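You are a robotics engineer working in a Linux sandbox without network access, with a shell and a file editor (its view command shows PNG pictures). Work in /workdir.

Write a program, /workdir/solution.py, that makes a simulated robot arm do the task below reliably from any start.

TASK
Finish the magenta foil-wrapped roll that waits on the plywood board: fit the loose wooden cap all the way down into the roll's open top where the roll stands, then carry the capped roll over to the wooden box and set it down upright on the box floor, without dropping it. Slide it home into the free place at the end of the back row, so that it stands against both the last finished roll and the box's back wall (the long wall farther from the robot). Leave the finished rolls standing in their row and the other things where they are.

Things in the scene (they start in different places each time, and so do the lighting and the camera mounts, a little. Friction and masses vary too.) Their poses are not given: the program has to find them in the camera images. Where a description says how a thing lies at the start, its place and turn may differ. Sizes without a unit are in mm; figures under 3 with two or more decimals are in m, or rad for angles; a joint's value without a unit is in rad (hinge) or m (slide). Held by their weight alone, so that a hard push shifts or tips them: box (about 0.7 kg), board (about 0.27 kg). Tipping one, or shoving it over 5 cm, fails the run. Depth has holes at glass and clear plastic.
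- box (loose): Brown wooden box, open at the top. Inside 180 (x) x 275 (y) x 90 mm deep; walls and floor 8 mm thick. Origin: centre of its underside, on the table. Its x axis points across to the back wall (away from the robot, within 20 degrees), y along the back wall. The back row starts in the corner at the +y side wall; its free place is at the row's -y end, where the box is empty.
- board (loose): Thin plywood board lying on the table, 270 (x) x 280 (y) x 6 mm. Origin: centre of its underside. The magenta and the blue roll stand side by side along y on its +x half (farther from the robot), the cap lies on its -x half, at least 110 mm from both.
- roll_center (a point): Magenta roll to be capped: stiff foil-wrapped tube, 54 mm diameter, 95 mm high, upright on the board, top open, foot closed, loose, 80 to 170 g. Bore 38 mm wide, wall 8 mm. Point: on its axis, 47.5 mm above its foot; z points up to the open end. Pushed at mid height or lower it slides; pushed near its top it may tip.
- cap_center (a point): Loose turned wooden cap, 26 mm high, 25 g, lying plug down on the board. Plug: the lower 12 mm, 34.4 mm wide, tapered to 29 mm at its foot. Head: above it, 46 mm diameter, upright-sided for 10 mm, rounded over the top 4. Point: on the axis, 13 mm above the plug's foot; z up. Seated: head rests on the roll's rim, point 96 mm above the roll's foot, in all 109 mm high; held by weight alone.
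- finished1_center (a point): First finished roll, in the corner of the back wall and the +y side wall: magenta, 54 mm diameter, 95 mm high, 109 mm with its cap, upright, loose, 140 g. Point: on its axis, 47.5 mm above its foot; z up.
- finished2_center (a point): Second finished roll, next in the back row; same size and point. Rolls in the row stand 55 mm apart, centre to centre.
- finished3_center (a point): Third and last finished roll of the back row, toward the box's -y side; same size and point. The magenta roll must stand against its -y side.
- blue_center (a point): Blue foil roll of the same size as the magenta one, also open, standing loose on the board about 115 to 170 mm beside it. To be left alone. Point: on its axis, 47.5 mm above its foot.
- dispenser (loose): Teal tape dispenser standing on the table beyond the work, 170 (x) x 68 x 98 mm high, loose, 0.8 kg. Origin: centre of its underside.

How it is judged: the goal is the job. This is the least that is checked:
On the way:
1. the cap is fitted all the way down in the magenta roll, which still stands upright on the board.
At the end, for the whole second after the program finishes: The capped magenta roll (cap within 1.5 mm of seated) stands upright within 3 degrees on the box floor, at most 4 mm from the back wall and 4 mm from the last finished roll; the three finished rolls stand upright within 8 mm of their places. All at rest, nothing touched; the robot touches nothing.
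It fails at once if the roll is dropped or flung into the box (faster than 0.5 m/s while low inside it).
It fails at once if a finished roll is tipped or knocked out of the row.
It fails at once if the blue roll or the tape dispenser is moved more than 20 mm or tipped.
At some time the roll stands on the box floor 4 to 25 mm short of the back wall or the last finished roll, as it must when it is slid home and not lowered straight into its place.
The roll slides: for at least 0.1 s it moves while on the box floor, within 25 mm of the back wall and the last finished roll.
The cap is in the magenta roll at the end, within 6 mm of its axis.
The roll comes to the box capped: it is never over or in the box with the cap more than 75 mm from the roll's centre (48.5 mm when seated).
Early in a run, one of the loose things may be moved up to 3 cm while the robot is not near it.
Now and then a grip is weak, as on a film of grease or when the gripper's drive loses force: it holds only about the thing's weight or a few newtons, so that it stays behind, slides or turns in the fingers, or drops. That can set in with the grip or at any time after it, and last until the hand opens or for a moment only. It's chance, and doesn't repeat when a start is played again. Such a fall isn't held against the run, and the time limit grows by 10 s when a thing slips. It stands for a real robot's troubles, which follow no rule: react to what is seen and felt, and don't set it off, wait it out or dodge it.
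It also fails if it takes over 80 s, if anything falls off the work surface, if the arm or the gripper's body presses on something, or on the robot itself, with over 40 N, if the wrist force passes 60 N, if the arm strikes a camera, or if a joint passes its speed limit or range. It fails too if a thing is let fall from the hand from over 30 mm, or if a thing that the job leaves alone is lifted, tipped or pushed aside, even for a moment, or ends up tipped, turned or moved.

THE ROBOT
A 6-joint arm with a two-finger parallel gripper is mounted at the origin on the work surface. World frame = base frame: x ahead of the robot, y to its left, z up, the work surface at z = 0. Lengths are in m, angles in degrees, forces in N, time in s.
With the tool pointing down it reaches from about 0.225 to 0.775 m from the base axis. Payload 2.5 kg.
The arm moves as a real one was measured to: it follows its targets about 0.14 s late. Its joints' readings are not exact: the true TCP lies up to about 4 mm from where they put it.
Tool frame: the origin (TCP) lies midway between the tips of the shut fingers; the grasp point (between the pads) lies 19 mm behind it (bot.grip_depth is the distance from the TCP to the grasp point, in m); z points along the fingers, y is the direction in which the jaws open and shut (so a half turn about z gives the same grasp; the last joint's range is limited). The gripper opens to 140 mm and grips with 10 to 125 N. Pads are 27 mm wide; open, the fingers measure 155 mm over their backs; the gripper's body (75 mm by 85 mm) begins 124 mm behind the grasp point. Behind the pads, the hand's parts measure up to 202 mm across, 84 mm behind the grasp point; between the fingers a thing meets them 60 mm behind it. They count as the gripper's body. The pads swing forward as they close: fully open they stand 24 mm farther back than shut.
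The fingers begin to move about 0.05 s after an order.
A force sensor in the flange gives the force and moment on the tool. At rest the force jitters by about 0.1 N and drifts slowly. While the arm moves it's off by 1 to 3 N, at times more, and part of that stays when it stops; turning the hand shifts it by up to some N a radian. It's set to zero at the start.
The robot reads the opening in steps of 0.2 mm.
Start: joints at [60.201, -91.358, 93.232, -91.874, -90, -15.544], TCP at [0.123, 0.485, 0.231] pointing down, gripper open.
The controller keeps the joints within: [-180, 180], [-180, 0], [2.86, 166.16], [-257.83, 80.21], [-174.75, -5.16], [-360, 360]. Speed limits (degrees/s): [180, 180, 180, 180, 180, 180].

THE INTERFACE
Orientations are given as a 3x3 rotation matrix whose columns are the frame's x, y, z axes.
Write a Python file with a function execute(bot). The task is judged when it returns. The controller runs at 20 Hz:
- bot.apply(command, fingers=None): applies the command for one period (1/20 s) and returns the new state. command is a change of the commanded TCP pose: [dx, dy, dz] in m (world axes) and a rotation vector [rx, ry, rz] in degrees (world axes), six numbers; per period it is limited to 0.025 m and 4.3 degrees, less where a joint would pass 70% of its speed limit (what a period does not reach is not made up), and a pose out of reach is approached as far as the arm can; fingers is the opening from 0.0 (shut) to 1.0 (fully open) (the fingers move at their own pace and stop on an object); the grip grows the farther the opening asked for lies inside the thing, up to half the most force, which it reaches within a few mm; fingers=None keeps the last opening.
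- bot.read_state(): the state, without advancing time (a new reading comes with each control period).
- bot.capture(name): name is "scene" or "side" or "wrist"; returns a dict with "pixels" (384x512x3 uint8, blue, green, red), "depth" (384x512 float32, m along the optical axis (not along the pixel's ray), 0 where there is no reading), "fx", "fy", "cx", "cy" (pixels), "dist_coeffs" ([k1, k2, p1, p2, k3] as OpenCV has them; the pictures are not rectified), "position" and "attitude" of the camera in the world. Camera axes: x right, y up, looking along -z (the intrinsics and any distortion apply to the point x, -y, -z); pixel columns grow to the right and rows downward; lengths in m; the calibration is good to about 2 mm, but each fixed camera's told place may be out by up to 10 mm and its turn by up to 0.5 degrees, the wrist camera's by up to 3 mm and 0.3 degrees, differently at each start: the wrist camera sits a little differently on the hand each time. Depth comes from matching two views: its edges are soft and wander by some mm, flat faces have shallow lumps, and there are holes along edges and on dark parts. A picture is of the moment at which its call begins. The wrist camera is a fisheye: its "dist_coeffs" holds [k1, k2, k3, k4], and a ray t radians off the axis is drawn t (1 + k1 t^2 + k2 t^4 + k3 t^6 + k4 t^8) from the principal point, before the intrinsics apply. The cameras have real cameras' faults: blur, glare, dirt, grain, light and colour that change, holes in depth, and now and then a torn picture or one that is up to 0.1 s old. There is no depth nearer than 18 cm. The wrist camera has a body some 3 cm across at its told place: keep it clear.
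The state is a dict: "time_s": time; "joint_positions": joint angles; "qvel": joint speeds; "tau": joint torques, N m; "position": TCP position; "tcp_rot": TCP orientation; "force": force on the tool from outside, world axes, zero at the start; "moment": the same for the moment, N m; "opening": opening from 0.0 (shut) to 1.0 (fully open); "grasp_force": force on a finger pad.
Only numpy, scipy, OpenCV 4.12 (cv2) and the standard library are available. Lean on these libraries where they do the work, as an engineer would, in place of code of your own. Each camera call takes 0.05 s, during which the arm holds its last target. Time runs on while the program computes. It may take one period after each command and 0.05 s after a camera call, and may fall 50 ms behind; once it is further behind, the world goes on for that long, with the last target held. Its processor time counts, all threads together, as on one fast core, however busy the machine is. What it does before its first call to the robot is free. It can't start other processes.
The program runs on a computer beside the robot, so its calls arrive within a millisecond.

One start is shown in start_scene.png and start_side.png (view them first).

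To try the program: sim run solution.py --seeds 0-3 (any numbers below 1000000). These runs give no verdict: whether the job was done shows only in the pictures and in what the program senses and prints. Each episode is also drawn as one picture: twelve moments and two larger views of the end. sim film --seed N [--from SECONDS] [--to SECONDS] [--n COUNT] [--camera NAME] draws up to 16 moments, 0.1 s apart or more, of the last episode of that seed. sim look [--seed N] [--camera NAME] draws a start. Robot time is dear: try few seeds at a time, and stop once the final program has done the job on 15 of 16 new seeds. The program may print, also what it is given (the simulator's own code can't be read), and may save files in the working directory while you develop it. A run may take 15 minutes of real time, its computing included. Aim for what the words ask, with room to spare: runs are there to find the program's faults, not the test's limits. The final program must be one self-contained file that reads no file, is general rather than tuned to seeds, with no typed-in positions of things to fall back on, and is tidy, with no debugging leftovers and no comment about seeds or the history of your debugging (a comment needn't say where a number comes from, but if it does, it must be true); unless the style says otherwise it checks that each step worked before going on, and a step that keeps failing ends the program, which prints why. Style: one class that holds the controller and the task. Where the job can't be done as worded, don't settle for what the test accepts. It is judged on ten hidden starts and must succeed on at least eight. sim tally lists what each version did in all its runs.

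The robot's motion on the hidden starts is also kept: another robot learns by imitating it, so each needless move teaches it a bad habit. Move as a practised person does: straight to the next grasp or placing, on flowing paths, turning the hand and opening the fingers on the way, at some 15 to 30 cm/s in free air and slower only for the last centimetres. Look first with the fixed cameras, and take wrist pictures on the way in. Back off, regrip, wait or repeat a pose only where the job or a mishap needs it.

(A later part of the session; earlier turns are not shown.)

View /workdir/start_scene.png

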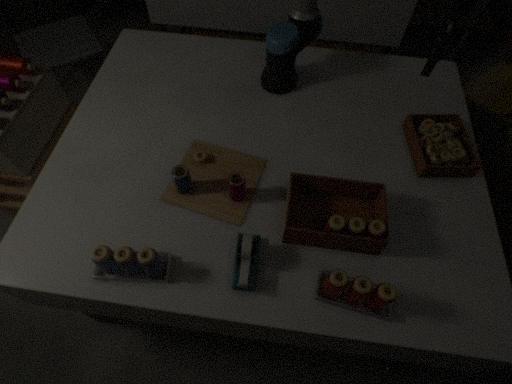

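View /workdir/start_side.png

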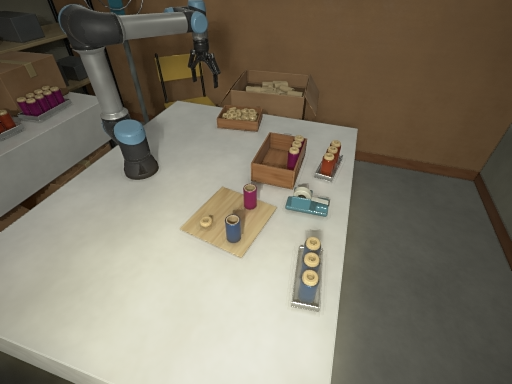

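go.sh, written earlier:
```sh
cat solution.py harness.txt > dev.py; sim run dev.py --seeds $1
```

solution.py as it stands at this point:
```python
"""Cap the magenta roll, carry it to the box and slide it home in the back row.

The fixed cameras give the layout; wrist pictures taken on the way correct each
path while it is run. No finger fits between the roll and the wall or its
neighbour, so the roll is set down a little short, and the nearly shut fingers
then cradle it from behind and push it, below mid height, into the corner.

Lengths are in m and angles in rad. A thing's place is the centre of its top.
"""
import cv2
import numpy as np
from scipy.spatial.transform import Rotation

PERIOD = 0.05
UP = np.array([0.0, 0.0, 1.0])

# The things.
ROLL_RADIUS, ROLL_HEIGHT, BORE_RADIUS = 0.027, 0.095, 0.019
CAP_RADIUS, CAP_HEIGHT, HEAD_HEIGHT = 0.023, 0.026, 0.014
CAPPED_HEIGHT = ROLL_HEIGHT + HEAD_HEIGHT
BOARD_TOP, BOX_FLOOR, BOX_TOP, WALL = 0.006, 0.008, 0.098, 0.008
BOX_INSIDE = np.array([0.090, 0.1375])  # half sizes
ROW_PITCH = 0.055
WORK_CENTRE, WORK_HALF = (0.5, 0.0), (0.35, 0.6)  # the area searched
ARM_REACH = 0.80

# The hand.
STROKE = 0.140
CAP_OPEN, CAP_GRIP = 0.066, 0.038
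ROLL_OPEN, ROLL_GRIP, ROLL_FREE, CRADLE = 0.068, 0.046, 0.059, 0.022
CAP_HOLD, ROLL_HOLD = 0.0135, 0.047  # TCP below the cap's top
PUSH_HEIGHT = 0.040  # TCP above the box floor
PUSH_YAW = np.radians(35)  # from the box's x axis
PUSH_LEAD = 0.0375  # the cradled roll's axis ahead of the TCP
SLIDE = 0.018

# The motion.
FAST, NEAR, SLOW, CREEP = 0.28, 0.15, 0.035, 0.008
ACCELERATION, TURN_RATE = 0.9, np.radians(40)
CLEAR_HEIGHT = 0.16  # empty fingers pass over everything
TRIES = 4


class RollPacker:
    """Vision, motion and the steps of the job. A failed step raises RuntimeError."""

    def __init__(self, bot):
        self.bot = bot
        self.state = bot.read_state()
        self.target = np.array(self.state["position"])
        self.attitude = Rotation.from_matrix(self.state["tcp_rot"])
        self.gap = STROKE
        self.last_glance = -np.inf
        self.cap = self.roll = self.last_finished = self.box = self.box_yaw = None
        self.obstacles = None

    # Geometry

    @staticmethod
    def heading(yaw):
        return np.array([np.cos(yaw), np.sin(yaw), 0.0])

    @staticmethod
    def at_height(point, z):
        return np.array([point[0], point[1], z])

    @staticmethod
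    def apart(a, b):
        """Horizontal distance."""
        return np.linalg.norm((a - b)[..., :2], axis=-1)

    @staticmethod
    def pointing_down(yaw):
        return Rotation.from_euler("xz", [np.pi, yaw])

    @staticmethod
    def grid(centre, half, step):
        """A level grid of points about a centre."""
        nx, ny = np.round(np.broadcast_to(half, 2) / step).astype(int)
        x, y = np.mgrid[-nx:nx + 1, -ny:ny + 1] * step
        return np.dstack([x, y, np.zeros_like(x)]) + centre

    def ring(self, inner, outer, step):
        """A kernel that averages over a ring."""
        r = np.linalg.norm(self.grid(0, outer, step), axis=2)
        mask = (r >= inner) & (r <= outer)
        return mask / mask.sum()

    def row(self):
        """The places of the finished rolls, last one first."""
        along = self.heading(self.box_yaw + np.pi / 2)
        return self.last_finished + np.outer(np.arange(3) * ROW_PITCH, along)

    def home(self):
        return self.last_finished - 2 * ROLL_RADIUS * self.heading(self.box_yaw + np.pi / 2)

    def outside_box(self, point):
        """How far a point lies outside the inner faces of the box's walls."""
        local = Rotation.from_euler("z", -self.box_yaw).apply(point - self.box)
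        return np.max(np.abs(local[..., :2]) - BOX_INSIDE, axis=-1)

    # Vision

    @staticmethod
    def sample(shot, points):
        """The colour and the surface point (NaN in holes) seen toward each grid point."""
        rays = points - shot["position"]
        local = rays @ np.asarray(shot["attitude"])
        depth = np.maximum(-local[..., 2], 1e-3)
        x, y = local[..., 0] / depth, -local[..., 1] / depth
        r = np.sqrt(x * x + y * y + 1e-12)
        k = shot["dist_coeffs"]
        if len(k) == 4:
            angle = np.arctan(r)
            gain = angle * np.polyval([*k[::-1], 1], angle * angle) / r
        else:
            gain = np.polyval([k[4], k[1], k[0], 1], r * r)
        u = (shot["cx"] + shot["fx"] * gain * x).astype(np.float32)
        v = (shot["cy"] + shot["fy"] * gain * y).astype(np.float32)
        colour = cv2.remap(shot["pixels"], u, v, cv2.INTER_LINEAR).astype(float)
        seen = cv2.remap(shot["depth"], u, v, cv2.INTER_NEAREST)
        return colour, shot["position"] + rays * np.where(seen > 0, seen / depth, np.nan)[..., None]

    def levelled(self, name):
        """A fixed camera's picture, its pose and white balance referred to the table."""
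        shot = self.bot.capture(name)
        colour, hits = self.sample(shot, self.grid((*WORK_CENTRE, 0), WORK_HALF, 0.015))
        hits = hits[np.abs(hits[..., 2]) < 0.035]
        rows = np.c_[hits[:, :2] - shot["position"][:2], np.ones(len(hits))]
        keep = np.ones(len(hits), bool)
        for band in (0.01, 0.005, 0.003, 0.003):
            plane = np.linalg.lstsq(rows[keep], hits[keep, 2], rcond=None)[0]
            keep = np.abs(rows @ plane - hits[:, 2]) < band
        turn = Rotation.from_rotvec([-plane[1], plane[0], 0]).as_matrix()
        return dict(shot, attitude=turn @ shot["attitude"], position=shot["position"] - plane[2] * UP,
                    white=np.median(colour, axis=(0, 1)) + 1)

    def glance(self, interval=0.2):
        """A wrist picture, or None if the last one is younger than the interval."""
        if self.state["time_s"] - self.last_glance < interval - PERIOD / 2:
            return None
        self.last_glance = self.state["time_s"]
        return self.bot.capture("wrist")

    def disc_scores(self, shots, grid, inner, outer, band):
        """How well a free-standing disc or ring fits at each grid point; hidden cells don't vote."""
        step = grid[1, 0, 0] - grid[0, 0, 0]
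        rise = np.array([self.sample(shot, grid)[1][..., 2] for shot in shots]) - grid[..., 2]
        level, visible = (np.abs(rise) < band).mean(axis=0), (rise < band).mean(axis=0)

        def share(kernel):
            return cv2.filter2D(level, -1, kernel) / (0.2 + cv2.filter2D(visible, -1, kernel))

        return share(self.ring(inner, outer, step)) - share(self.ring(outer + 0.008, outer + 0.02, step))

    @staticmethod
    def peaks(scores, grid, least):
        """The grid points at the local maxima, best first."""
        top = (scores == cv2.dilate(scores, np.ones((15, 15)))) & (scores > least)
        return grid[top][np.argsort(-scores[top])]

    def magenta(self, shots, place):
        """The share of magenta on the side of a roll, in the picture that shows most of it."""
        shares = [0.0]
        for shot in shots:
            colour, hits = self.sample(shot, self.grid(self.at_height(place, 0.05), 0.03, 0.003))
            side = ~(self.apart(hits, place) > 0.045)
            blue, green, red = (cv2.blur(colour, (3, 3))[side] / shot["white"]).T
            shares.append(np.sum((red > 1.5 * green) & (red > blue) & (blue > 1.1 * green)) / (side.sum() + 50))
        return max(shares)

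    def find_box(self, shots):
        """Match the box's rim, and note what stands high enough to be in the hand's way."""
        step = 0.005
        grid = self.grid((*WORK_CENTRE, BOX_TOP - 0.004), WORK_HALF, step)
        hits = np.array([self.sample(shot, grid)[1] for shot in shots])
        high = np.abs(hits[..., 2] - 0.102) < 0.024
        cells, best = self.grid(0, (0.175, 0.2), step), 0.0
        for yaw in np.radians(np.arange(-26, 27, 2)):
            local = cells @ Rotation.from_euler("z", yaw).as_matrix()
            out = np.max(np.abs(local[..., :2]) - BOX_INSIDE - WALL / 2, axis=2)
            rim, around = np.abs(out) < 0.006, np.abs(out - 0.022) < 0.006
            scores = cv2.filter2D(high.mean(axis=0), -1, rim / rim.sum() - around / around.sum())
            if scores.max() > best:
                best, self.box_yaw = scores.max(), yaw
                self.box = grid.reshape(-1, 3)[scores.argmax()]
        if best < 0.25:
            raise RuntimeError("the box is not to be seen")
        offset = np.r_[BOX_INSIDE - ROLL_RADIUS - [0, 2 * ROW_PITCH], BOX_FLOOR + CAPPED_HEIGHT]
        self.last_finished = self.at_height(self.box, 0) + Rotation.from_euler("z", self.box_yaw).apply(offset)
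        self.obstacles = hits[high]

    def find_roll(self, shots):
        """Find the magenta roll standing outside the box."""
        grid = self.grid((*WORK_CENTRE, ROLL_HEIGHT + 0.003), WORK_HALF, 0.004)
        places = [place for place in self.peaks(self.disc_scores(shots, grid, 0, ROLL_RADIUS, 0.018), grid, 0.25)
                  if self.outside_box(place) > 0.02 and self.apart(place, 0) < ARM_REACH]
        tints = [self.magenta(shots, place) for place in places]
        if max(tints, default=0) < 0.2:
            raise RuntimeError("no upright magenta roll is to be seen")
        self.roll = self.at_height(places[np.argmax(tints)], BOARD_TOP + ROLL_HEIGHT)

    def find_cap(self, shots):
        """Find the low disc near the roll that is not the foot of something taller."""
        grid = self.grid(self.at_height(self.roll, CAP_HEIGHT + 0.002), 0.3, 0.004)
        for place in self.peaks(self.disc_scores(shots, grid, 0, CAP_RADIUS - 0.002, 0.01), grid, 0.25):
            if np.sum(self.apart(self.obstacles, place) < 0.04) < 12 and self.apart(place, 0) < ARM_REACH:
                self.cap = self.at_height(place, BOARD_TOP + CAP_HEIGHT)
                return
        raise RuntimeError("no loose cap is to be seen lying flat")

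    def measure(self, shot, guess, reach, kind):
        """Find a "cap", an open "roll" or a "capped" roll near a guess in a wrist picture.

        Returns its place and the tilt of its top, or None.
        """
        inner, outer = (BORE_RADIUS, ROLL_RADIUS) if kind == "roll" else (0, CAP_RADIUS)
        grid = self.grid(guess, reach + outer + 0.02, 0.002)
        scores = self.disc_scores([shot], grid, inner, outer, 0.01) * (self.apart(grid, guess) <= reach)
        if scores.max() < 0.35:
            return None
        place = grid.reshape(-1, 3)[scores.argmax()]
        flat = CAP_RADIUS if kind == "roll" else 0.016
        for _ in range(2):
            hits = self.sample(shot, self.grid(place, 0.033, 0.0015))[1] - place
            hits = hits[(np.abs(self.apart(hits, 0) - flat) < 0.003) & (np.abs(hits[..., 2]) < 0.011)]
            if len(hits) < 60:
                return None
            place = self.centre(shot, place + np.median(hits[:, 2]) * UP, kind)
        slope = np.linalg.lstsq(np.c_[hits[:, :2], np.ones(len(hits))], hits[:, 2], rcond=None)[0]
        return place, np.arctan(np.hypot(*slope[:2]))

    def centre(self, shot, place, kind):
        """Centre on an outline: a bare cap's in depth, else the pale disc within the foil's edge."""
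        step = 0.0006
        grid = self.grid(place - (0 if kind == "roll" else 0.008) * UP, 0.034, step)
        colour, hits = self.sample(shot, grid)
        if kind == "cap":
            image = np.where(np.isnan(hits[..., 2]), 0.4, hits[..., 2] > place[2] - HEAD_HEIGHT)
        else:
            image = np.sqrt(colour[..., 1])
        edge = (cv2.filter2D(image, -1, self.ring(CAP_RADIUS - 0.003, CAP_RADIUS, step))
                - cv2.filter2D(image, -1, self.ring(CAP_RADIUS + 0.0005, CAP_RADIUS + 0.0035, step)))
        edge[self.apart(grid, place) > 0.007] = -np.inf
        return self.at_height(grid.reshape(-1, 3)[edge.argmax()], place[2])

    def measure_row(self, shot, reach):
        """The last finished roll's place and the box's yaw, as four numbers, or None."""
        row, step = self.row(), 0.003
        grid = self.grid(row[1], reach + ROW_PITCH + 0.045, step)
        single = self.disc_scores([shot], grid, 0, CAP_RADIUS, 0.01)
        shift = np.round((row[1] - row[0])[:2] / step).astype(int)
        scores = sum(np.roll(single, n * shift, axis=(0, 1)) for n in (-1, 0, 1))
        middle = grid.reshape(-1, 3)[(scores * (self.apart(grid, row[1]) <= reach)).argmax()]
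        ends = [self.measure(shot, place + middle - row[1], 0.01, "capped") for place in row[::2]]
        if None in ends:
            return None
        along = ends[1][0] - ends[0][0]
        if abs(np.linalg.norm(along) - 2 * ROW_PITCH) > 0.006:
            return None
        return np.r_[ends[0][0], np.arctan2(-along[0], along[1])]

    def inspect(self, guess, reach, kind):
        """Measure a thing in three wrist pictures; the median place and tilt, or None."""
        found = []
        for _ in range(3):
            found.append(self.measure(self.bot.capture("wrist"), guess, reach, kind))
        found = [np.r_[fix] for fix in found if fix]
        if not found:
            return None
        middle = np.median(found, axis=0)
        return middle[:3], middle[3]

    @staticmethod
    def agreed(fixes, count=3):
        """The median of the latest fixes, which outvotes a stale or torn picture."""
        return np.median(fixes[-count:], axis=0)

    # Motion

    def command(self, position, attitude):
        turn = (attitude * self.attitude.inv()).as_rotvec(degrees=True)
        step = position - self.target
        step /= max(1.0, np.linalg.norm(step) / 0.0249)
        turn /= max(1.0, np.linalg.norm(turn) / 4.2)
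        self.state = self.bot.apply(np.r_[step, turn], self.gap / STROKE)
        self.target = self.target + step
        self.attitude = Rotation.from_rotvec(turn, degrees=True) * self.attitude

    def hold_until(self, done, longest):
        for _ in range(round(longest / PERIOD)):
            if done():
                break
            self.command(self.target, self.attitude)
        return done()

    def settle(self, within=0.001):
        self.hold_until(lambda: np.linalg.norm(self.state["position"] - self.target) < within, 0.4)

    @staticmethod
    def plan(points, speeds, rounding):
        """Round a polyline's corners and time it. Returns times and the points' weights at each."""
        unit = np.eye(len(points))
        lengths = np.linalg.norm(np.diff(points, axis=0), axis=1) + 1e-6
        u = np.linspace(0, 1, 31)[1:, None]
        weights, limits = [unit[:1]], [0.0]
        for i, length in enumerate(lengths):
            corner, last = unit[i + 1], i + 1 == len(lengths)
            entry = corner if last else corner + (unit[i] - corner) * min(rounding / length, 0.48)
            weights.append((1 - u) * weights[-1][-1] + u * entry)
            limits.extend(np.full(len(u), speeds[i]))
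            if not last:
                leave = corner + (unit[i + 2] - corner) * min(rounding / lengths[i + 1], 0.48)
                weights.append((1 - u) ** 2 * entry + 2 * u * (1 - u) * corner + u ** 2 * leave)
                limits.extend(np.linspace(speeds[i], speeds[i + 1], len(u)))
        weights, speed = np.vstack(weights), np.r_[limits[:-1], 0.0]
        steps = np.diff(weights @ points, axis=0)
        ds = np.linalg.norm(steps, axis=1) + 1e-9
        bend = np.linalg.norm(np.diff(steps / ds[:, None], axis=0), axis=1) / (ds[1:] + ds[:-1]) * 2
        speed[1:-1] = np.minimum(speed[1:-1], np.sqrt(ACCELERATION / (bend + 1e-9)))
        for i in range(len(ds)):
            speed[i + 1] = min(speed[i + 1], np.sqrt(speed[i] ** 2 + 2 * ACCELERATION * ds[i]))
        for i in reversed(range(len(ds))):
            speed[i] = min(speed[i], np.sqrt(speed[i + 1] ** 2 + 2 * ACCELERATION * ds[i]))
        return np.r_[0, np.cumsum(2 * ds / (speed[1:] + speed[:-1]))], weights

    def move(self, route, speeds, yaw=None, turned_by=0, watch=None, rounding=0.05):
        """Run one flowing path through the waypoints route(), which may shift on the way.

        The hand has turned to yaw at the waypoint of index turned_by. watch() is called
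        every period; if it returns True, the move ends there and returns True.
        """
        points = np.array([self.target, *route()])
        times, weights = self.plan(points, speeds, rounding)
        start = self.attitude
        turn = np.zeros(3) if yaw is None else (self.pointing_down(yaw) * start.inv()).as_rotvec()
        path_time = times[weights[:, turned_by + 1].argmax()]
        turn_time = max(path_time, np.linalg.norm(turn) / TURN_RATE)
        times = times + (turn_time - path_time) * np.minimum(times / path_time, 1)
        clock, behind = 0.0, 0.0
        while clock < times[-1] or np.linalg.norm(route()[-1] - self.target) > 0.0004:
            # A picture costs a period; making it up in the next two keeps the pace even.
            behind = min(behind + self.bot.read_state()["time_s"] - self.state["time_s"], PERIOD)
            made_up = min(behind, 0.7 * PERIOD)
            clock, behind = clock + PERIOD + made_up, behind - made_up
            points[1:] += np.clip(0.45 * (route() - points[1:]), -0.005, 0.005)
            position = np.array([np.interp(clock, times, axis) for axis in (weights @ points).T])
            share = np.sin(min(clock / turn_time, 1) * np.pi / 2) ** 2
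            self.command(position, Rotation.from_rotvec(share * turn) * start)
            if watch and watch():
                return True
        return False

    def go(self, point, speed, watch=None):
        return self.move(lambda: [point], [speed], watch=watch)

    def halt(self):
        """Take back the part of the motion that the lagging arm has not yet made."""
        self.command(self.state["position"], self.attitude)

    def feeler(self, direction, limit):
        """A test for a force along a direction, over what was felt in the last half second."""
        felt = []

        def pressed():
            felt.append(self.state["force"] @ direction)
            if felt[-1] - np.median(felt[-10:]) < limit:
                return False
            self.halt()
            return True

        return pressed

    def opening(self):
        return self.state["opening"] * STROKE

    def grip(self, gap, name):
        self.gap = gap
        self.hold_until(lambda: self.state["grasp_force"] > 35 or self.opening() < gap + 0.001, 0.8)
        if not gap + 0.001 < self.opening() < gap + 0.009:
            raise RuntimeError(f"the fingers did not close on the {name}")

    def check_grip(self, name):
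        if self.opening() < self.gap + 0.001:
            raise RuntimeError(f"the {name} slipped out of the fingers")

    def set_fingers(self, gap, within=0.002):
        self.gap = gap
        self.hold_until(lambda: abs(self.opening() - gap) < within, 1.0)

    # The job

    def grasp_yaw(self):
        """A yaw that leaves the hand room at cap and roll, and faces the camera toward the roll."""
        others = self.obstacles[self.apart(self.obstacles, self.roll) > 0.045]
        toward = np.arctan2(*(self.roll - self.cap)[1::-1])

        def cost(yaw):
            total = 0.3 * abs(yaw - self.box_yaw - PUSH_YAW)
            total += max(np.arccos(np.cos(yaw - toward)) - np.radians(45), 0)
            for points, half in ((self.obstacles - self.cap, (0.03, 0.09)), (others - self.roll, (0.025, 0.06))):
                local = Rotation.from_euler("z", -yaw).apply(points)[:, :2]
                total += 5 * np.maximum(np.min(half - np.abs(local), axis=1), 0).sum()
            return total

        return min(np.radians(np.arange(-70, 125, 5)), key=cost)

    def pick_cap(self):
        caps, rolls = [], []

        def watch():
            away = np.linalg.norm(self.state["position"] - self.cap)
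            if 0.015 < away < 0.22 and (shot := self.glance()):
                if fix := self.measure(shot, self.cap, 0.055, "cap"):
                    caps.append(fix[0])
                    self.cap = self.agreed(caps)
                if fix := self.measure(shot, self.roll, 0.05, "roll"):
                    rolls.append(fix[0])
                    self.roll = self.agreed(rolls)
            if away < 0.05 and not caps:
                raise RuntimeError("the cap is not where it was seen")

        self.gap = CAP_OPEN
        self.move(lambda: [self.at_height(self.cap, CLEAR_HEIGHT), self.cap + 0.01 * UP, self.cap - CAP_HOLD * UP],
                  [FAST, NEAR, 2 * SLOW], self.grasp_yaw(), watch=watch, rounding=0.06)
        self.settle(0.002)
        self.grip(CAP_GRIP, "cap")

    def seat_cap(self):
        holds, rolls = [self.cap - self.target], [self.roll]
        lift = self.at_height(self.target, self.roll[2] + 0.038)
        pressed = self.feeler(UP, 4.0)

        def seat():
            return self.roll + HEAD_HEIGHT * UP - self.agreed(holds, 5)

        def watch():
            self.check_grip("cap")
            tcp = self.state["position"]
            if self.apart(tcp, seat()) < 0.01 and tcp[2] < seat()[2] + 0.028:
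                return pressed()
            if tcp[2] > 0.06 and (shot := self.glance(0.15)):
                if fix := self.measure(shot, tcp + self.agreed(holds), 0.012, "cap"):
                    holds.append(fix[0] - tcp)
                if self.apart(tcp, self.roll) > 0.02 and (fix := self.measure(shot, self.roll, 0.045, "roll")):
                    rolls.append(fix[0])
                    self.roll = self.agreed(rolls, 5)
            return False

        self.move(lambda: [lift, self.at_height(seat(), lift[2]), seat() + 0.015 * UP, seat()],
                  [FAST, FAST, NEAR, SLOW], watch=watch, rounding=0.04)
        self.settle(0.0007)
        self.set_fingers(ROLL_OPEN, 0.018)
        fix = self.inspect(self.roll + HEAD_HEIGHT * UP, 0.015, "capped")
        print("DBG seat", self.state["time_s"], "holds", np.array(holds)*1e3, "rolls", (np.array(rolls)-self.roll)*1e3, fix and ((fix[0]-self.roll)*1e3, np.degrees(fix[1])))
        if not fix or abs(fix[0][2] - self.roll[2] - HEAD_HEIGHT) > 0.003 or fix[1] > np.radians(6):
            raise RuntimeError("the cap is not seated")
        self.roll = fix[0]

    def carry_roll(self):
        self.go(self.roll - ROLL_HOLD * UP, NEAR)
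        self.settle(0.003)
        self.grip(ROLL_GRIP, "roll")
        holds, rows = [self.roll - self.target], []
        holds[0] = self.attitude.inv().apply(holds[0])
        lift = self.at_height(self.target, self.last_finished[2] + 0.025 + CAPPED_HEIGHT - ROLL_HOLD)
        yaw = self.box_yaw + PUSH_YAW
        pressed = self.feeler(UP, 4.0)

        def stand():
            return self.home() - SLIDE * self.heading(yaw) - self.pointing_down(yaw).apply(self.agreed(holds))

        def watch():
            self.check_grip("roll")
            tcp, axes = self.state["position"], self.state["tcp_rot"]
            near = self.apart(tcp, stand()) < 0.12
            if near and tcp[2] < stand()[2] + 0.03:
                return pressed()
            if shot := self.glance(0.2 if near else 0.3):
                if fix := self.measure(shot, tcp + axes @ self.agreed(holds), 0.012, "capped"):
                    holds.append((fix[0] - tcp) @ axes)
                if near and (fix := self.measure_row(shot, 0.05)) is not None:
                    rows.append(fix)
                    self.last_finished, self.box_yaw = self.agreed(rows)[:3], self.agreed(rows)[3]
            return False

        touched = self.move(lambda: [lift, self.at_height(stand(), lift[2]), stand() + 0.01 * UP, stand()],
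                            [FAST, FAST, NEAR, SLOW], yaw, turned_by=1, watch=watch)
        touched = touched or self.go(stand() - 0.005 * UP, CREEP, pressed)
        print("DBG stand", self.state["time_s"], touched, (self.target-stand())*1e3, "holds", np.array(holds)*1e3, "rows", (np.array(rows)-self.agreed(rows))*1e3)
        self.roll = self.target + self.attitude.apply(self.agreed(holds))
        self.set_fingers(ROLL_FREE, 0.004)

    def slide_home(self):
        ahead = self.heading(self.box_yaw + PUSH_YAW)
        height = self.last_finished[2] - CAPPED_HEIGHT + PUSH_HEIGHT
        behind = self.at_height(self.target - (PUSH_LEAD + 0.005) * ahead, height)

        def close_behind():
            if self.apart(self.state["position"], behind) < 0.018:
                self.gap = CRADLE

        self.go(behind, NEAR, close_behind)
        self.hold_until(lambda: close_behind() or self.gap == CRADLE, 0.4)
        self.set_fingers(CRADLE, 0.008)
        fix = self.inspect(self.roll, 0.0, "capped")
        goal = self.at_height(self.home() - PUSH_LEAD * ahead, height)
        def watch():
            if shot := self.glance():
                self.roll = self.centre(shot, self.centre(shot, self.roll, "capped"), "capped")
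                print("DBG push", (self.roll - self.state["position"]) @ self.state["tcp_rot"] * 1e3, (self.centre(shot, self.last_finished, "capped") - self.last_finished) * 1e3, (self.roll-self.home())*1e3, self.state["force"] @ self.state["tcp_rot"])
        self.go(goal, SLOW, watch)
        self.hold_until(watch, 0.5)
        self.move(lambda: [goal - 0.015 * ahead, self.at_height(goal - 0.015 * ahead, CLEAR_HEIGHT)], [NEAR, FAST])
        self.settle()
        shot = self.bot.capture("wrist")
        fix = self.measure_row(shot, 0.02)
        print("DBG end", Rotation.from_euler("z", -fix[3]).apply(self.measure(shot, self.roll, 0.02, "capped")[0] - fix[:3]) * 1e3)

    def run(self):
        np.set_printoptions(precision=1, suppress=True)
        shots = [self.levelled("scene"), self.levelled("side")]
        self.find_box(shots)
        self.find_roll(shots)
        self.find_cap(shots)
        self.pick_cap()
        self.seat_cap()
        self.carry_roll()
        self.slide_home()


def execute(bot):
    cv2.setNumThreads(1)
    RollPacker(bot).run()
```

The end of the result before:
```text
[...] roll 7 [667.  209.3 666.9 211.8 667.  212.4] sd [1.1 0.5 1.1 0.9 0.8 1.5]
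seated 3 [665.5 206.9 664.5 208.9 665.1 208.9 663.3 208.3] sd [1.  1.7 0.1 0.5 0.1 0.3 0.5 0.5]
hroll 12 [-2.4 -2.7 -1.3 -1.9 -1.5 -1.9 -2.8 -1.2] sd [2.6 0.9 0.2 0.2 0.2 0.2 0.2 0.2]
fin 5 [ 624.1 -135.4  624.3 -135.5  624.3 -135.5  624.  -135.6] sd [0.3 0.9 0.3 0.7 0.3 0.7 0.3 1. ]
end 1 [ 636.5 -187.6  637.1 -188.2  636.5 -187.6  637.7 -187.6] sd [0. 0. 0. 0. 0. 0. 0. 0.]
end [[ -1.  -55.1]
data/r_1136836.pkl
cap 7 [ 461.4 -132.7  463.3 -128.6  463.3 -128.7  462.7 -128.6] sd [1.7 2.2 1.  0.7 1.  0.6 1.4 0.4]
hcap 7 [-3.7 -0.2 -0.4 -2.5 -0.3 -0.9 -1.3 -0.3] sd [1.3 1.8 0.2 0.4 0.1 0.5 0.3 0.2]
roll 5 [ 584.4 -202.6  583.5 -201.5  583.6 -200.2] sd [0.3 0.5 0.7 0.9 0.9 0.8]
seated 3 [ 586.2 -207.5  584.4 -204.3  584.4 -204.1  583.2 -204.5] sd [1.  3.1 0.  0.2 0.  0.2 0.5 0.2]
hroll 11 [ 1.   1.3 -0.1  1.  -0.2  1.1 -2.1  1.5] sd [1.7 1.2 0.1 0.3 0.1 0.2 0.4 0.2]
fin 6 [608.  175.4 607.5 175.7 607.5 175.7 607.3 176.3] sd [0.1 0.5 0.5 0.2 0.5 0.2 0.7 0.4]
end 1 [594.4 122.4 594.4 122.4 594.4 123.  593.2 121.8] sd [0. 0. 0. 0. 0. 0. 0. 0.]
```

```bash
cd /workdir; python3 - <<'E'
s=open('solution.py').read()
def between(a,b,new):
    global s
    i=s.index(a);j=s.index(b,i);s=s[:i]+new+s[j:]
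def rep(a,b):
    global s
    assert a in s,a
    s=s.replace(a,b)
between("        self.last_glance = -np.inf","    # Geometry",'''        self.last_glance = -np.inf
        shot = bot.capture("wrist")
        self.tcp_in_camera = (self.target - shot["position"]) @ shot["attitude"]
        self.tool_in_camera = np.transpose(shot["attitude"]) @ self.state["tcp_rot"]
        self.cap = self.roll = self.last_finished = self.box = self.box_yaw = self.obstacles = None
        self.row_gap = 0.0  # between the last finished roll and the back wall
        self.jaw_offset = 0.0  # where the wrist camera sees the middle of the jaws, along the tool's y
        self.capped = False

''')
rep('''        return self.last_finished - 2 * ROLL_RADIUS * self.heading(self.box_yaw + np.pi / 2)
''','''        """The place that touches both the back wall and the last finished roll."""
        return self.last_finished + Rotation.from_euler("z", self.box_yaw).apply([self.row_gap, -2 * ROLL_RADIUS, 0])
''')
between("    def find_roll","    def find_cap",'''    def find_roll(self, shots):
        """Find the magenta roll outside the box or, failing that, a capped roll astray in it."""
        grid = self.grid((*WORK_CENTRE, BOARD_TOP + ROLL_HEIGHT), WORK_HALF, 0.004)
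        places = [place for place in self.peaks(self.disc_scores(shots, grid, 0, ROLL_RADIUS, 0.02), grid, 0.25)
                  if self.outside_box(place) > 0.02 and self.apart(place, 0) < ARM_REACH]
        shares = [self.magenta(shots, place) for place in places]
        if max(shares, default=0) > 0.2:
            self.roll = places[np.argmax(shares)]
            return
        grid = self.grid(self.at_height(self.box, BOX_FLOOR + CAPPED_HEIGHT - 0.003), 0.2, 0.004)
        for place in self.peaks(self.disc_scores(shots, grid, 0, CAP_RADIUS, 0.01), grid, 0.25):
            if self.outside_box(place) < 0 and self.apart(self.row(), place).min() > 0.035:
                self.roll = place - HEAD_HEIGHT * UP
                return
        raise RuntimeError("no upright magenta roll is to be seen")

''')
between("    def measure(","    @staticmethod\n    def agreed",'''    def measure(self, shot, guess, reach, rim=False):
        """The place of a level cap, or of an open roll's rim, near a guess in a wrist picture; or None."""
        inner, outer, flat = (BORE_RADIUS, ROLL_RADIUS, CAP_RADIUS) if rim else (0, CAP_RADIUS, 0.016)
        grid = self.grid(guess, reach + outer + 0.02, 0.002)
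        scores = self.disc_scores([shot], grid, inner, outer, 0.01) * (self.apart(grid, guess) <= reach)
        if scores.max() < 0.35:
            return None
        place = grid.reshape(-1, 3)[scores.argmax()]
        for _ in range(2):
            hits = self.sample(shot, self.grid(place, 0.033, 0.0015))[1] - place
            hits = hits[(np.abs(self.apart(hits, 0) - flat) < 0.003) & (np.abs(hits[..., 2]) < 0.012)]
            if len(hits) < 60:
                return None
            place = self.centre(shot, place + np.median(hits[:, 2]) * UP, 0 if rim else HEAD_HEIGHT / 2, by_colour=rim)
        slope = np.linalg.lstsq(np.c_[hits[:, :2], np.ones(len(hits))], hits[:, 2], rcond=None)[0][:2]
        return place if rim or np.linalg.norm(slope) < np.tan(MOST_TILT) else None

    def centre(self, shot, place, below, by_colour):
        """Centre on a cap-sized outline some way below a place: pale within the foil, or level in depth."""
        step = 0.0007
        grid = self.grid(place - below * UP, 0.035, step)
        colour, hits = self.sample(shot, grid)
        image = np.sqrt(colour[..., 1]) if by_colour else 1.0 * (np.abs(hits[..., 2] - place[2] + 0.002) < 0.006)
        edge = (cv2.filter2D(image, -1, self.ring(CAP_RADIUS - 0.003, CAP_RADIUS, step))
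                - cv2.filter2D(image, -1, self.ring(CAP_RADIUS + 0.0004, CAP_RADIUS + 0.0034, step)))
        edge[self.apart(grid, place) > 0.008] = -np.inf
        return self.at_height(grid.reshape(-1, 3)[edge.argmax()], place[2])

    def measure_row(self, shot):
        """The last finished roll's place, the box's yaw and the row's gap to the wall in one vector; or None."""
        row, step, reach = self.row(), 0.003, 0.05
        grid = self.grid(row[1], reach + ROW_PITCH + 0.045, step)
        single = self.disc_scores([shot], grid, 0, CAP_RADIUS, 0.01)
        shift = np.round((row[1] - row[0])[:2] / step).astype(int)
        scores = sum(np.roll(single, n * shift, axis=(0, 1)) * sign for n, sign in ((1, 1), (0, 1), (-1, 1), (-2, -1)))
        middle = grid.reshape(-1, 3)[(scores * (self.apart(grid, row[1]) <= reach)).argmax()]
        last, first = (self.measure(shot, place + middle - row[1], 0.012) for place in row[::2])
        if last is None or first is None or abs(self.apart(first, last) - 2 * ROW_PITCH) > 0.008:
            return None
        yaw = np.arctan2(last[0] - first[0], first[1] - last[1])
        strip = self.grid((ROLL_RADIUS + WALL / 2, -ROW_PITCH, BOX_TOP - BOX_FLOOR - CAPPED_HEIGHT), (0.008, 0.03), 0.0005)
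        points = strip @ Rotation.from_euler("z", -yaw).as_matrix() + last
        on_wall = np.abs(self.sample(shot, points)[1][..., 2] - points[..., 2]) < 0.004
        gap = strip[on_wall][:, 0].mean() - ROLL_RADIUS - WALL / 2 if on_wall.sum() > 300 else self.row_gap
        return np.r_[last, yaw, max(gap, 0)]

    def tool_pose(self, shot):
        """The TCP and the tool's axes at the moment of a wrist picture, which may be a little old."""
        return shot["position"] + shot["attitude"] @ self.tcp_in_camera, shot["attitude"] @ self.tool_in_camera

    def measure_held(self, shot, hold):
        """Where the cap is in the tool's frame: near hold, or slid farther out; or None."""
        tcp, axes = self.tool_pose(shot)
        for slid in (0, 0.012, 0.024):
            place = self.measure(shot, tcp + axes @ (hold + slid * UP), 0.012)
            if place is not None:
                return (place - tcp) @ axes
        return None

    def inspect(self, guess, reach):
        """The place of a cap near a guess, from up to three wrist pictures; or None."""
        for _ in range(3):
            place = self.measure(self.bot.capture("wrist"), guess, reach)
            if place is not None:
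                return place
        return None

    @staticmethod
    def note(fixes, fix):
        if fix is not None:
            fixes.append(fix)
        return fix is not None

''')
rep("which outvotes a stale or torn picture","which outvotes a torn picture")
between("    def grip(","    def check_grip",'''    def grip(self, gap, name):
        """Close on a thing; if the grip feels weak, take it once more."""
        start = self.gap
        for again in (False, True):
            if again:
                self.set_fingers(start)
            self.gap = gap
            firm = self.hold_until(lambda: self.state["grasp_force"] > FIRM_GRIP, 0.4)
            if not gap + 0.001 < self.opening() < gap + 0.01:
                raise RuntimeError(f"the fingers did not close on the {name}")
            if firm:
                return

''')
rep("PUSH_LEAD = 0.0375  #","PUSH_LEAD = 0.037  #")
rep("SLIDE = 0.018\n","""SLIDE, OVERTRAVEL = 0.019, 0.001  # the push begins short of home and is aimed just beyond it
FIRM_GRIP, TOUCH = 30.0, 4.0  # N
MOST_TILT = np.radians(10)
""")
between("    def grasp_yaw","def execute",'''    def grasp_yaw(self):
        """A yaw that leaves the hand room, faces the camera toward the roll and needs little turning later."""
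        others = self.obstacles[self.apart(self.obstacles, self.roll) > 0.038]
        rooms = [(others - self.roll, (0.025, 0.06))]
        if not self.capped and self.apart(self.cap, self.roll) > ROLL_RADIUS:
            rooms.append((self.obstacles - self.cap, (0.03, 0.09)))

        def cost(yaw):
            total = 0.3 * abs(yaw - self.box_yaw - PUSH_YAW)
            if len(rooms) > 1:
                toward = np.arctan2(self.roll[1] - self.cap[1], self.roll[0] - self.cap[0])
                total += max(np.arccos(np.cos(yaw - toward)) - np.radians(45), 0)
            for points, half in rooms:
                local = Rotation.from_euler("z", -yaw).apply(points)[:, :2]
                total += 5 * np.maximum(np.min(half - np.abs(local), axis=1), 0).sum()
            return total

        return min(np.radians(np.arange(-70, 125, 5)), key=cost)

    def survey(self, after_mishap):
        """Find the things. After a mishap, also look down on the roll to see what became of its cap."""
        shots = [self.levelled("scene"), self.levelled("side")]
        self.find_box(shots)
        self.find_roll(shots)
        if after_mishap and not self.capped:
            with suppress(RuntimeError):
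                return self.find_cap(shots)
        if after_mishap:
            self.go(self.at_height(self.roll - 0.03 * self.attitude.apply([1, 0, 0]), self.target[2]), FAST)
            self.settle()
            for top in (CAPPED_HEIGHT + 0.003, CAPPED_HEIGHT + 0.018):
                cap = self.inspect(self.at_height(self.roll, top), 0.035)
                if cap is not None:
                    self.cap, self.capped = cap, cap[2] < BOX_FLOOR + CAPPED_HEIGHT + 0.005
                    self.roll = cap if self.capped else self.roll
                    return None
        self.capped = False
        return self.find_cap(shots)

    def pick_cap(self):
        caps, pressed = [], self.feeler(UP, 3 * TOUCH)

        def watch():
            away = np.linalg.norm(self.state["position"] - self.cap)
            if 0.015 < away < 0.2 and (shot := self.glance()) and self.note(caps, self.measure(shot, self.cap, 0.055)):
                self.cap = self.agreed(caps)
            if away < 0.03 and not caps:
                raise RuntimeError("the cap is not where it was seen")
            if pressed():
                raise RuntimeError("the hand met something on the way to the cap")

        self.gap = CAP_OPEN
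        self.move(lambda: [self.at_height(self.cap, CLEAR_HEIGHT), self.cap + 0.01 * UP, self.cap - CAP_HOLD * UP],
                  [FAST, NEAR, 2 * SLOW], self.grasp_yaw(), watch=watch, rounding=0.06)
        self.settle(0.002)
        self.grip(CAP_GRIP, "cap")

    def put_back(self, place):
        """Set the held thing down where it was taken; place is the TCP's."""
        above = self.at_height(place, max(self.target[2], place[2] + 0.012))
        self.move(lambda: [above, place + 0.01 * UP, place - 0.002 * UP], [FAST, NEAR, 2 * CREEP],
                  watch=self.feeler(UP, TOUCH), rounding=0.02)

    def seat_cap(self):
        origin = self.target
        holds, rims = [self.attitude.inv().apply(self.cap - origin)], []
        lift = self.at_height(origin, max(self.roll[2] + 0.04, origin[2] + 0.02))
        pressed = self.feeler(UP, TOUCH)
        if self.apart(origin, self.roll) < ROLL_RADIUS:
            lift = lift - self.attitude.apply([0.04, 0, 0.02])  # uncovers the rim for the camera

        def seat():
            return self.roll + HEAD_HEIGHT * UP - self.attitude.apply(self.agreed(holds))

        def watch():
            self.check_grip("cap")
            tcp = self.state["position"]
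            if self.apart(tcp, seat()) < 0.008 and self.target[2] < min(tcp[2] + 0.002, seat()[2] + 0.025):
                return not rims or pressed()
            if tcp[2] > 0.055 and (shot := self.glance(0.15)):
                self.note(holds, self.measure_held(shot, self.agreed(holds)))
                if self.apart(tcp, self.roll) > 0.02 and self.note(rims, self.measure(shot, self.roll, 0.05, rim=True)):
                    self.roll = self.agreed(rims, 5)
            return False

        self.move(lambda: [lift, self.at_height(seat(), lift[2]), *(seat() + np.outer([0.015, 0.001, -0.001], UP))],
                  [FAST, FAST, NEAR, SLOW, CREEP], watch=watch, rounding=0.04)
        if not rims:
            self.go(self.at_height(self.target, lift[2]), NEAR)
            self.put_back(origin)
            raise RuntimeError("the roll's open top is not where it was seen")
        self.settle()
        self.jaw_offset = self.agreed(holds, 5)[1]
        self.set_fingers(ROLL_OPEN, 0.012)
        cap = self.inspect(self.roll + HEAD_HEIGHT * UP, 0.012)
        print("DBG seat", self.state["time_s"], len(holds), self.agreed(holds)*1e3, len(rims), np.std(rims,0)*1e3, (self.target-seat())*1e3, None if cap is None else (cap-self.roll)*1e3)
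        if cap is None or abs(cap[2] - self.roll[2] - HEAD_HEIGHT) > 0.002:
            raise RuntimeError("the cap is not seated")
        self.roll, self.capped = cap, True

    def pick_roll(self):
        """Slide the open fingers down past the cap and grip the roll itself."""
        yaw, route = None, []
        if self.target[2] > self.roll[2]:
            yaw, route = self.grasp_yaw(), [self.roll + 0.03 * UP]
        attitude = self.attitude if yaw is None else self.pointing_down(yaw)
        route.append(self.roll + attitude.apply([0, -self.jaw_offset, ROLL_HOLD]))
        self.gap = ROLL_OPEN
        if self.move(lambda: route, [NEAR] * len(route), yaw, watch=self.feeler(UP, 3 * TOUCH), rounding=0.015):
            raise RuntimeError("the hand met something on the way to the roll")
        self.settle(0.002)
        self.grip(ROLL_GRIP, "roll")

    def carry_roll(self):
        """Set the roll down just short of home. False if it slid on lifting and was put back."""
        origin, yaw = self.target, self.box_yaw + PUSH_YAW
        holds, rows = [np.array([0, self.jaw_offset, -ROLL_HOLD])], []
        pressed = self.feeler(UP, TOUCH)

        def hold():
            return self.at_height(self.agreed(holds), holds[-1][2])

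        def stand():
            return self.home() - SLIDE * self.heading(yaw) - self.pointing_down(yaw).apply(hold())

        def route():
            height = stand()[2] + CAPPED_HEIGHT + 0.025
            return [self.at_height(origin, height), self.at_height(stand(), height),
                    *(stand() + np.outer([0.01, 0.002, -0.004], UP))]

        def slipping():
            weak = hold()[2] > 0.005 - ROLL_HOLD or self.state["grasp_force"] < FIRM_GRIP / 3
            return weak and self.apart(self.target, origin) < 0.015

        def watch():
            self.check_grip("roll")
            near = self.apart(self.state["position"], stand()) < 0.1
            landing = self.apart(self.target, stand()) < 0.005
            left = self.state["position"][2] - stand()[2]
            if slipping() or landing and left < ROLL_HEIGHT + 0.015 and not rows:
                return True
            if landing and left < 0.03:
                return pressed()
            if shot := self.glance():
                self.note(holds, self.measure_held(shot, hold()))
                if near and self.note(rows, self.measure_row(shot)):
                    self.last_finished, (self.box_yaw, self.row_gap) = np.split(self.agreed(rows), [3])
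            return False

        touched = self.move(route, [FAST, FAST, NEAR, SLOW, CREEP], yaw, turned_by=1, watch=watch)
        print("DBG stand", self.state["time_s"], touched, (self.target-stand())*1e3, hold()*1e3, np.array(holds)[:,2]*1e3, "rows", len(rows), np.std(rows or [0],0)*1e3, self.row_gap*1e3)
        slipped = slipping()
        if slipped or not rows:
            if not slipped:
                self.go(route()[1], NEAR)
            self.put_back(self.at_height(origin, self.roll[2] + hold()[2]))
            self.set_fingers(ROLL_OPEN)
            place = self.inspect(self.roll, 0.015)
            if not slipped:
                raise RuntimeError("the finished rolls are not where they were seen")
            if place is None:
                raise RuntimeError("the roll slipped and does not stand where it was taken")
            self.roll = place
            return False
        self.roll = self.at_height(self.target + self.attitude.apply(hold()), self.last_finished[2])
        self.set_fingers(ROLL_FREE, 0.004)
        place = self.inspect(self.roll, 0.012)
        if place is None or abs(place[2] - self.last_finished[2]) > 0.004:
            raise RuntimeError("the roll does not stand on the box floor")
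        self.roll = place
        return True

    def slide_home(self):
        """Get behind the roll, cradle it between the fingers' edges, push it home and rise."""
        yaw = self.box_yaw + PUSH_YAW
        ahead, axes = self.heading(yaw), self.pointing_down(yaw).as_matrix()
        height = self.last_finished[2] - CAPPED_HEIGHT + PUSH_HEIGHT
        leads = [np.array([PUSH_LEAD, self.jaw_offset, height - self.roll[2]])]
        behind = self.at_height(self.roll - axes @ leads[0] - 0.006 * ahead, height)
        pressed = self.feeler(-ahead, 1.5 * TOUCH)

        def close_behind():
            if self.apart(self.state["position"], behind) < 0.016:
                self.gap = CRADLE
            return self.opening() < CRADLE + 0.002

        def goal():
            return self.at_height(self.home() + OVERTRAVEL * ahead - axes @ self.agreed(leads), height)

        def watch():
            if self.apart(self.state["position"], behind) > 0.009 and (shot := self.glance(0.15)):
                tcp = self.tool_pose(shot)[0]
                guess = self.at_height(tcp + axes @ leads[0], self.roll[2])
                leads.append((self.centre(shot, guess, HEAD_HEIGHT / 2, by_colour=True) - tcp) @ axes)
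            return pressed()

        if self.target[2] > self.roll[2]:
            self.gap = CRADLE
            if self.move(lambda: [self.at_height(behind, self.roll[2] + 0.03), behind], [FAST, NEAR], yaw,
                         watch=self.feeler(UP, 3 * TOUCH), rounding=0.015):
                raise RuntimeError("the hand met something behind the roll")
        else:
            self.move(lambda: [behind], [NEAR], yaw, watch=close_behind)
            self.hold_until(close_behind, 0.6)
        felt = self.move(lambda: [goal() - 0.003 * ahead, goal()], [SLOW, 1.5 * CREEP], watch=watch)
        self.settle(0.0004)
        print("DBG push", self.state["time_s"], felt, (np.array(leads)[:, :2]*1e3).ravel())
        self.roll = self.home()
        away = self.target - 0.012 * ahead + 0.004 * UP
        self.move(lambda: [away, self.at_height(away, CLEAR_HEIGHT)], [NEAR, FAST])
        self.settle(0.003)

    def gaps(self):
        """The roll's gaps to the back wall and to the last finished roll, seen from above."""
        rows, places = [], []
        for _ in range(3):
            shot = self.bot.capture("wrist")
            self.note(rows, self.measure_row(shot))
            self.note(places, self.measure(shot, self.roll, 0.02))
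        if not rows or not places:
            raise RuntimeError("the capped roll and the row are not to be seen standing in the box")
        self.roll, self.last_finished, self.box_yaw = self.agreed(places), self.agreed(rows)[:3], self.agreed(rows)[3]
        return ((self.home() - self.roll) @ self.heading(self.box_yaw),
                self.apart(self.roll, self.last_finished) - 2 * ROLL_RADIUS)

    def attempt(self, after_mishap):
        """Do what is left of the job."""
        self.survey(after_mishap)
        if not self.capped:
            self.pick_cap()
            self.seat_cap()
        if self.outside_box(self.roll) > 0 or max(self.gaps()) > SLIDE:
            for _ in range(TRIES):
                self.pick_roll()
                if self.carry_roll():
                    break
                print("The roll slid in the fingers; it was put back to be gripped anew.")
            else:
                raise RuntimeError("the roll keeps sliding in the fingers")
        for _ in range(TRIES):
            self.slide_home()
            wall, neighbour = self.gaps()
            print(f"The roll is {wall * 1e3:.1f} mm from the wall and {neighbour * 1e3:.1f} mm from its neighbour.")
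            if max(wall, neighbour) < MOST_GAP:
                return
        raise RuntimeError("the roll does not slide home")

    def back_off(self):
        """Let go and rise clear of everything."""
        self.halt()
        if self.state["grasp_force"] > 0.5:
            self.set_fingers(self.opening() + 0.01)
        self.go(self.at_height(self.target, max(self.target[2], CLEAR_HEIGHT + 0.02)), FAST)
        self.settle()

    def run(self):
        np.set_printoptions(precision=1, suppress=True, linewidth=250)  # DBG
        for count in range(TRIES):
            try:
                self.attempt(after_mishap=count > 0)
            except RuntimeError as mishap:
                print(f"At {self.state['time_s']:.1f} s: {mishap}.")
                self.back_off()
            else:
                print("Done.")
                return
        print(f"Giving up after {TRIES} failed attempts.")


''')
rep("import cv2\n","from contextlib import suppress\n\nimport cv2\n")
rep("TRIES = 4\n","MOST_GAP = 0.0025  # a wider gap calls for another push\nTRIES = 4\n")
rep("0.035, 0.008","0.035, 0.01")
open('solution.py','w').write(s)
E
sh go.sh 0-7 | grep -v drawn | sed 's/(forces.*limit)//'
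```

```text
seed 0: ran (15.56 s, 0.06 s of it while the program computed)
  peaks : {'wrist_N': 13.19, 'joint_speed': 0.29}
  printed:
    DBG seat 7.2083 7 [ -0.5  -0.7 -12.8] 4 [0.7 0.  0.2] [-0. -0. -1.] [ 0.6 -0.5 14.2]
    DBG stand 11.3083 True [ 0.   0.  -0.4] [ -0.4  -0.2 -45.9] [-47.  -45.9 -46.  -46.  -46.1 -45.9 -46.  -46.  -46.  -46.  -46.  -46.1 -45.9 -46.  -45.9] rows 5 [0.5 0.2 0.2 3.9 0.2] 0.6358418367346935
    DBG push 13.2083 False [37.  -0.7 36.5  0.7 36.5  0.7 36.5  0.7 36.5  0.7]
    The roll is -0.1 mm from the wall and -0.7 mm from its neighbour.
    Done.
    data/r_125638.pkl
seed 1: ran (16.43 s, 0.13 s of it while the program computed)
  peaks : {'wrist_N': 10.04, 'joint_speed': 0.53}
  printed:
    DBG seat 7.3583 10 [ 0.1 -4.6 -7.6] 7 [0.8 0.5 0.1] [0.1 0.2 0.5] [-3.4  1.4 14.5]
    DBG stand 11.9583 True [-0.1  0.1  0.7] [ -0.4  -4.  -46.3] [-47.  -46.3 -46.2 -46.3 -46.3 -46.3 -46.3 -46.3 -46.4 -46.3 -46.3 -46.2 -46.2 -46.3 -46.3 -46.1 -46.2 -46.3] rows 4 [0.3 0.4 0.2 3.4 0.5] 1.5194723618090489
    DBG push 14.0083 False [37.  -4.6 37.1 -5.5 36.5 -4.1 36.5 -4.1 36.5 -4.1]
    The roll is 1.0 mm from the wall and 1.3 mm from its neighbour.
    Done.
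    data/r_125637.pkl
seed 2: ran (14.74 s, 0.14 s of it while the program computed)
  peaks : {'wrist_N': 13.63, 'joint_speed': 0.27}
  printed:
    DBG seat 6.4167 8 [ -0.2  -0.4 -12.6] 5 [0.  0.6 0.2] [-0. -0. -1.] [-0.1 -0.1 13.9]
    DBG stand 10.3167 True [-0.   0.  -0.6] [  0.1  -1.3 -45.9] [-47.  -45.9 -45.8 -45.9 -46.  -45.9 -45.9 -45.9 -45.8 -45.8 -45.9 -45.8 -45.9 -45.9] rows 5 [0.6 0.6 0.1 7.  0.5] 0.15266457680251228
    DBG push 12.3167 False [37.  -0.5 36.4 -0.8 36.4 -0.8 36.4 -0.8 36.4 -0.8]
    The roll is -1.9 mm from the wall and 0.0 mm from its neighbour.
    Done.
    data/r_125634.pkl
seed 3: ran (15.66 s, 0.06 s of it while the program computed)
  peaks : {'wrist_N': 14.0, 'joint_speed': 0.52}
  printed:
    DBG seat 6.7583 7 [ -0.2  -1.3 -12.9] 6 [0.3 0.8 0.4] [-0.  -0.   0.4] [ 0.6 -0.6 14.4]
    DBG stand 11.1583 True [0.6 2.5 0.6] [ -0.7  -1.3 -46.6] [-47.  -46.7 -46.6 -46.6 -46.5 -46.5 -46.5 -46.5 -46.6 -46.5 -46.7 -46.7 -46.5 -46.5 -46.6 -46.6 -46.6] rows 4 [0.2 0.3 0.2 5.1 0.4] 1.1523140011716477
    DBG push 13.2583 False [37.  -1.4 38.5 -1.  38.5 -1.  38.5 -1.  38.5 -1. ]
    The roll is 2.2 mm from the wall and -0.8 mm from its neighbour.
    Done.
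    data/r_125637.pkl
seed 4: ran (14.55 s)
  peaks : {'wrist_N': 13.17, 'joint_speed': 0.26}
  printed:
    DBG seat 6.4 6 [ -0.   -1.3 -13. ] 5 [0.3 0.5 0.2] [ 0.2 -0.2  1.4] [ 0.6 -0.7 14.2]
    DBG stand 10.3 True [-0.1 -0.  -0.3] [ -0.8  -1.1 -46.4] [-47.  -46.4 -46.4 -46.4 -46.3 -46.4 -46.4 -46.5 -46.4 -46.5 -46.4 -46.5 -46.5 -46.4] rows 5 [0.7 0.2 0.2 3.1 0.4] 1.0440874914559097
    DBG push 12.2 False [37.  -1.3 39.6 -0.3 39.6 -0.3 39.6 -0.3 39.6 -0.3]
    The roll is -0.3 mm from the wall and 0.6 mm from its neighbour.
    Done.
    data/r_125637.pkl
seed 5: ran (14.45 s)
  peaks : {'wrist_N': 13.21, 'joint_speed': 0.29}
  printed:
    DBG seat 5.65 7 [  0.5   0.2 -12.6] 6 [0.4 0.4 0.2] [-0.  -0.   0.1] [ 0.6  0.6 14.1]
    DBG stand 10.15 True [0.1 0.  0.1] [ -0.8   0.3 -46.3] [-47.  -46.2 -46.1 -46.3 -46.1 -46.1 -46.2 -46.2 -46.2 -46.1 -46.2 -46.2 -46.3 -46.3 -46.2 -46.2 -46.3] rows 4 [0.3 0.6 0.2 5.1 0.5] 1.4871456822676334
    DBG push 12.1 False [37.   0.1 39.8  0.8 39.8  0.8 39.8  0.8 39.8  0.8]
    The roll is 1.4 mm from the wall and 0.7 mm from its neighbour.
    Done.
    data/r_125635.pkl
seed 6: ran (14.65 s, 0.05 s of it while the program computed)
  peaks : {'wrist_N': 15.09, 'joint_speed': 0.25}
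  printed:
    DBG seat 6.2 8 [  0.1  -0.5 -12.5] 5 [0.5 0.5 0.1] [ 0.  -0.2  0.8] [-0.1  0.  14.9]
    DBG stand 10.3 True [-0.  -0.  -0.3] [ -3.    0.9 -45.7] [-47.  -45.9 -45.8 -45.8 -45.8 -45.8 -45.6 -45.7 -45.8 -45.8 -45.8 -45.7 -45.8 -45.7 -45.7] rows 5 [0.5 0.3 0.2 3.1 0.4] 0.3252937538651829
    DBG push 12.3 False [37.  -0.4 37.2  0.6 36.9  1.2 37.4  1.6 36.5  1.8]
    The roll is -0.1 mm from the wall and 1.3 mm from its neighbour.
    Done.
    data/r_125637.pkl
seed 7: ran (15.21 s, 0.06 s of it while the program computed)
  peaks : {'wrist_N': 12.22, 'joint_speed': 0.3}
  printed:
    DBG seat 5.8083 10 [  0.2  -1.9 -12.4] 6 [1.  0.3 0.2] [0.  0.  0.5] [ 0.1  0.6 14.7]
    DBG stand 10.9583 True [-0.1  0.1  0. ] [ -0.8  -2.5 -46. ] [-47.  -46.1 -46.1 -46.1 -46.2 -46.1 -46.1 -46.1 -46.1 -46.3 -46.2 -46.3 -46.2 -46.2 -46.2 -46.1 -46.1 -46.1 -46.2 -46.2 -46. ] rows 5 [0.3 0.4 0.3 5.6 0.6] 1.408071748878921
    DBG push 12.8583 False [37.  -1.9 39.2 -1.6 39.2 -1.6 39.2 -1.6 39.2 -1.6]
    The roll is 0.6 mm from the wall and 0.5 mm from its neighbour.
    Done.
    data/r_125636.pkl
8 run
```

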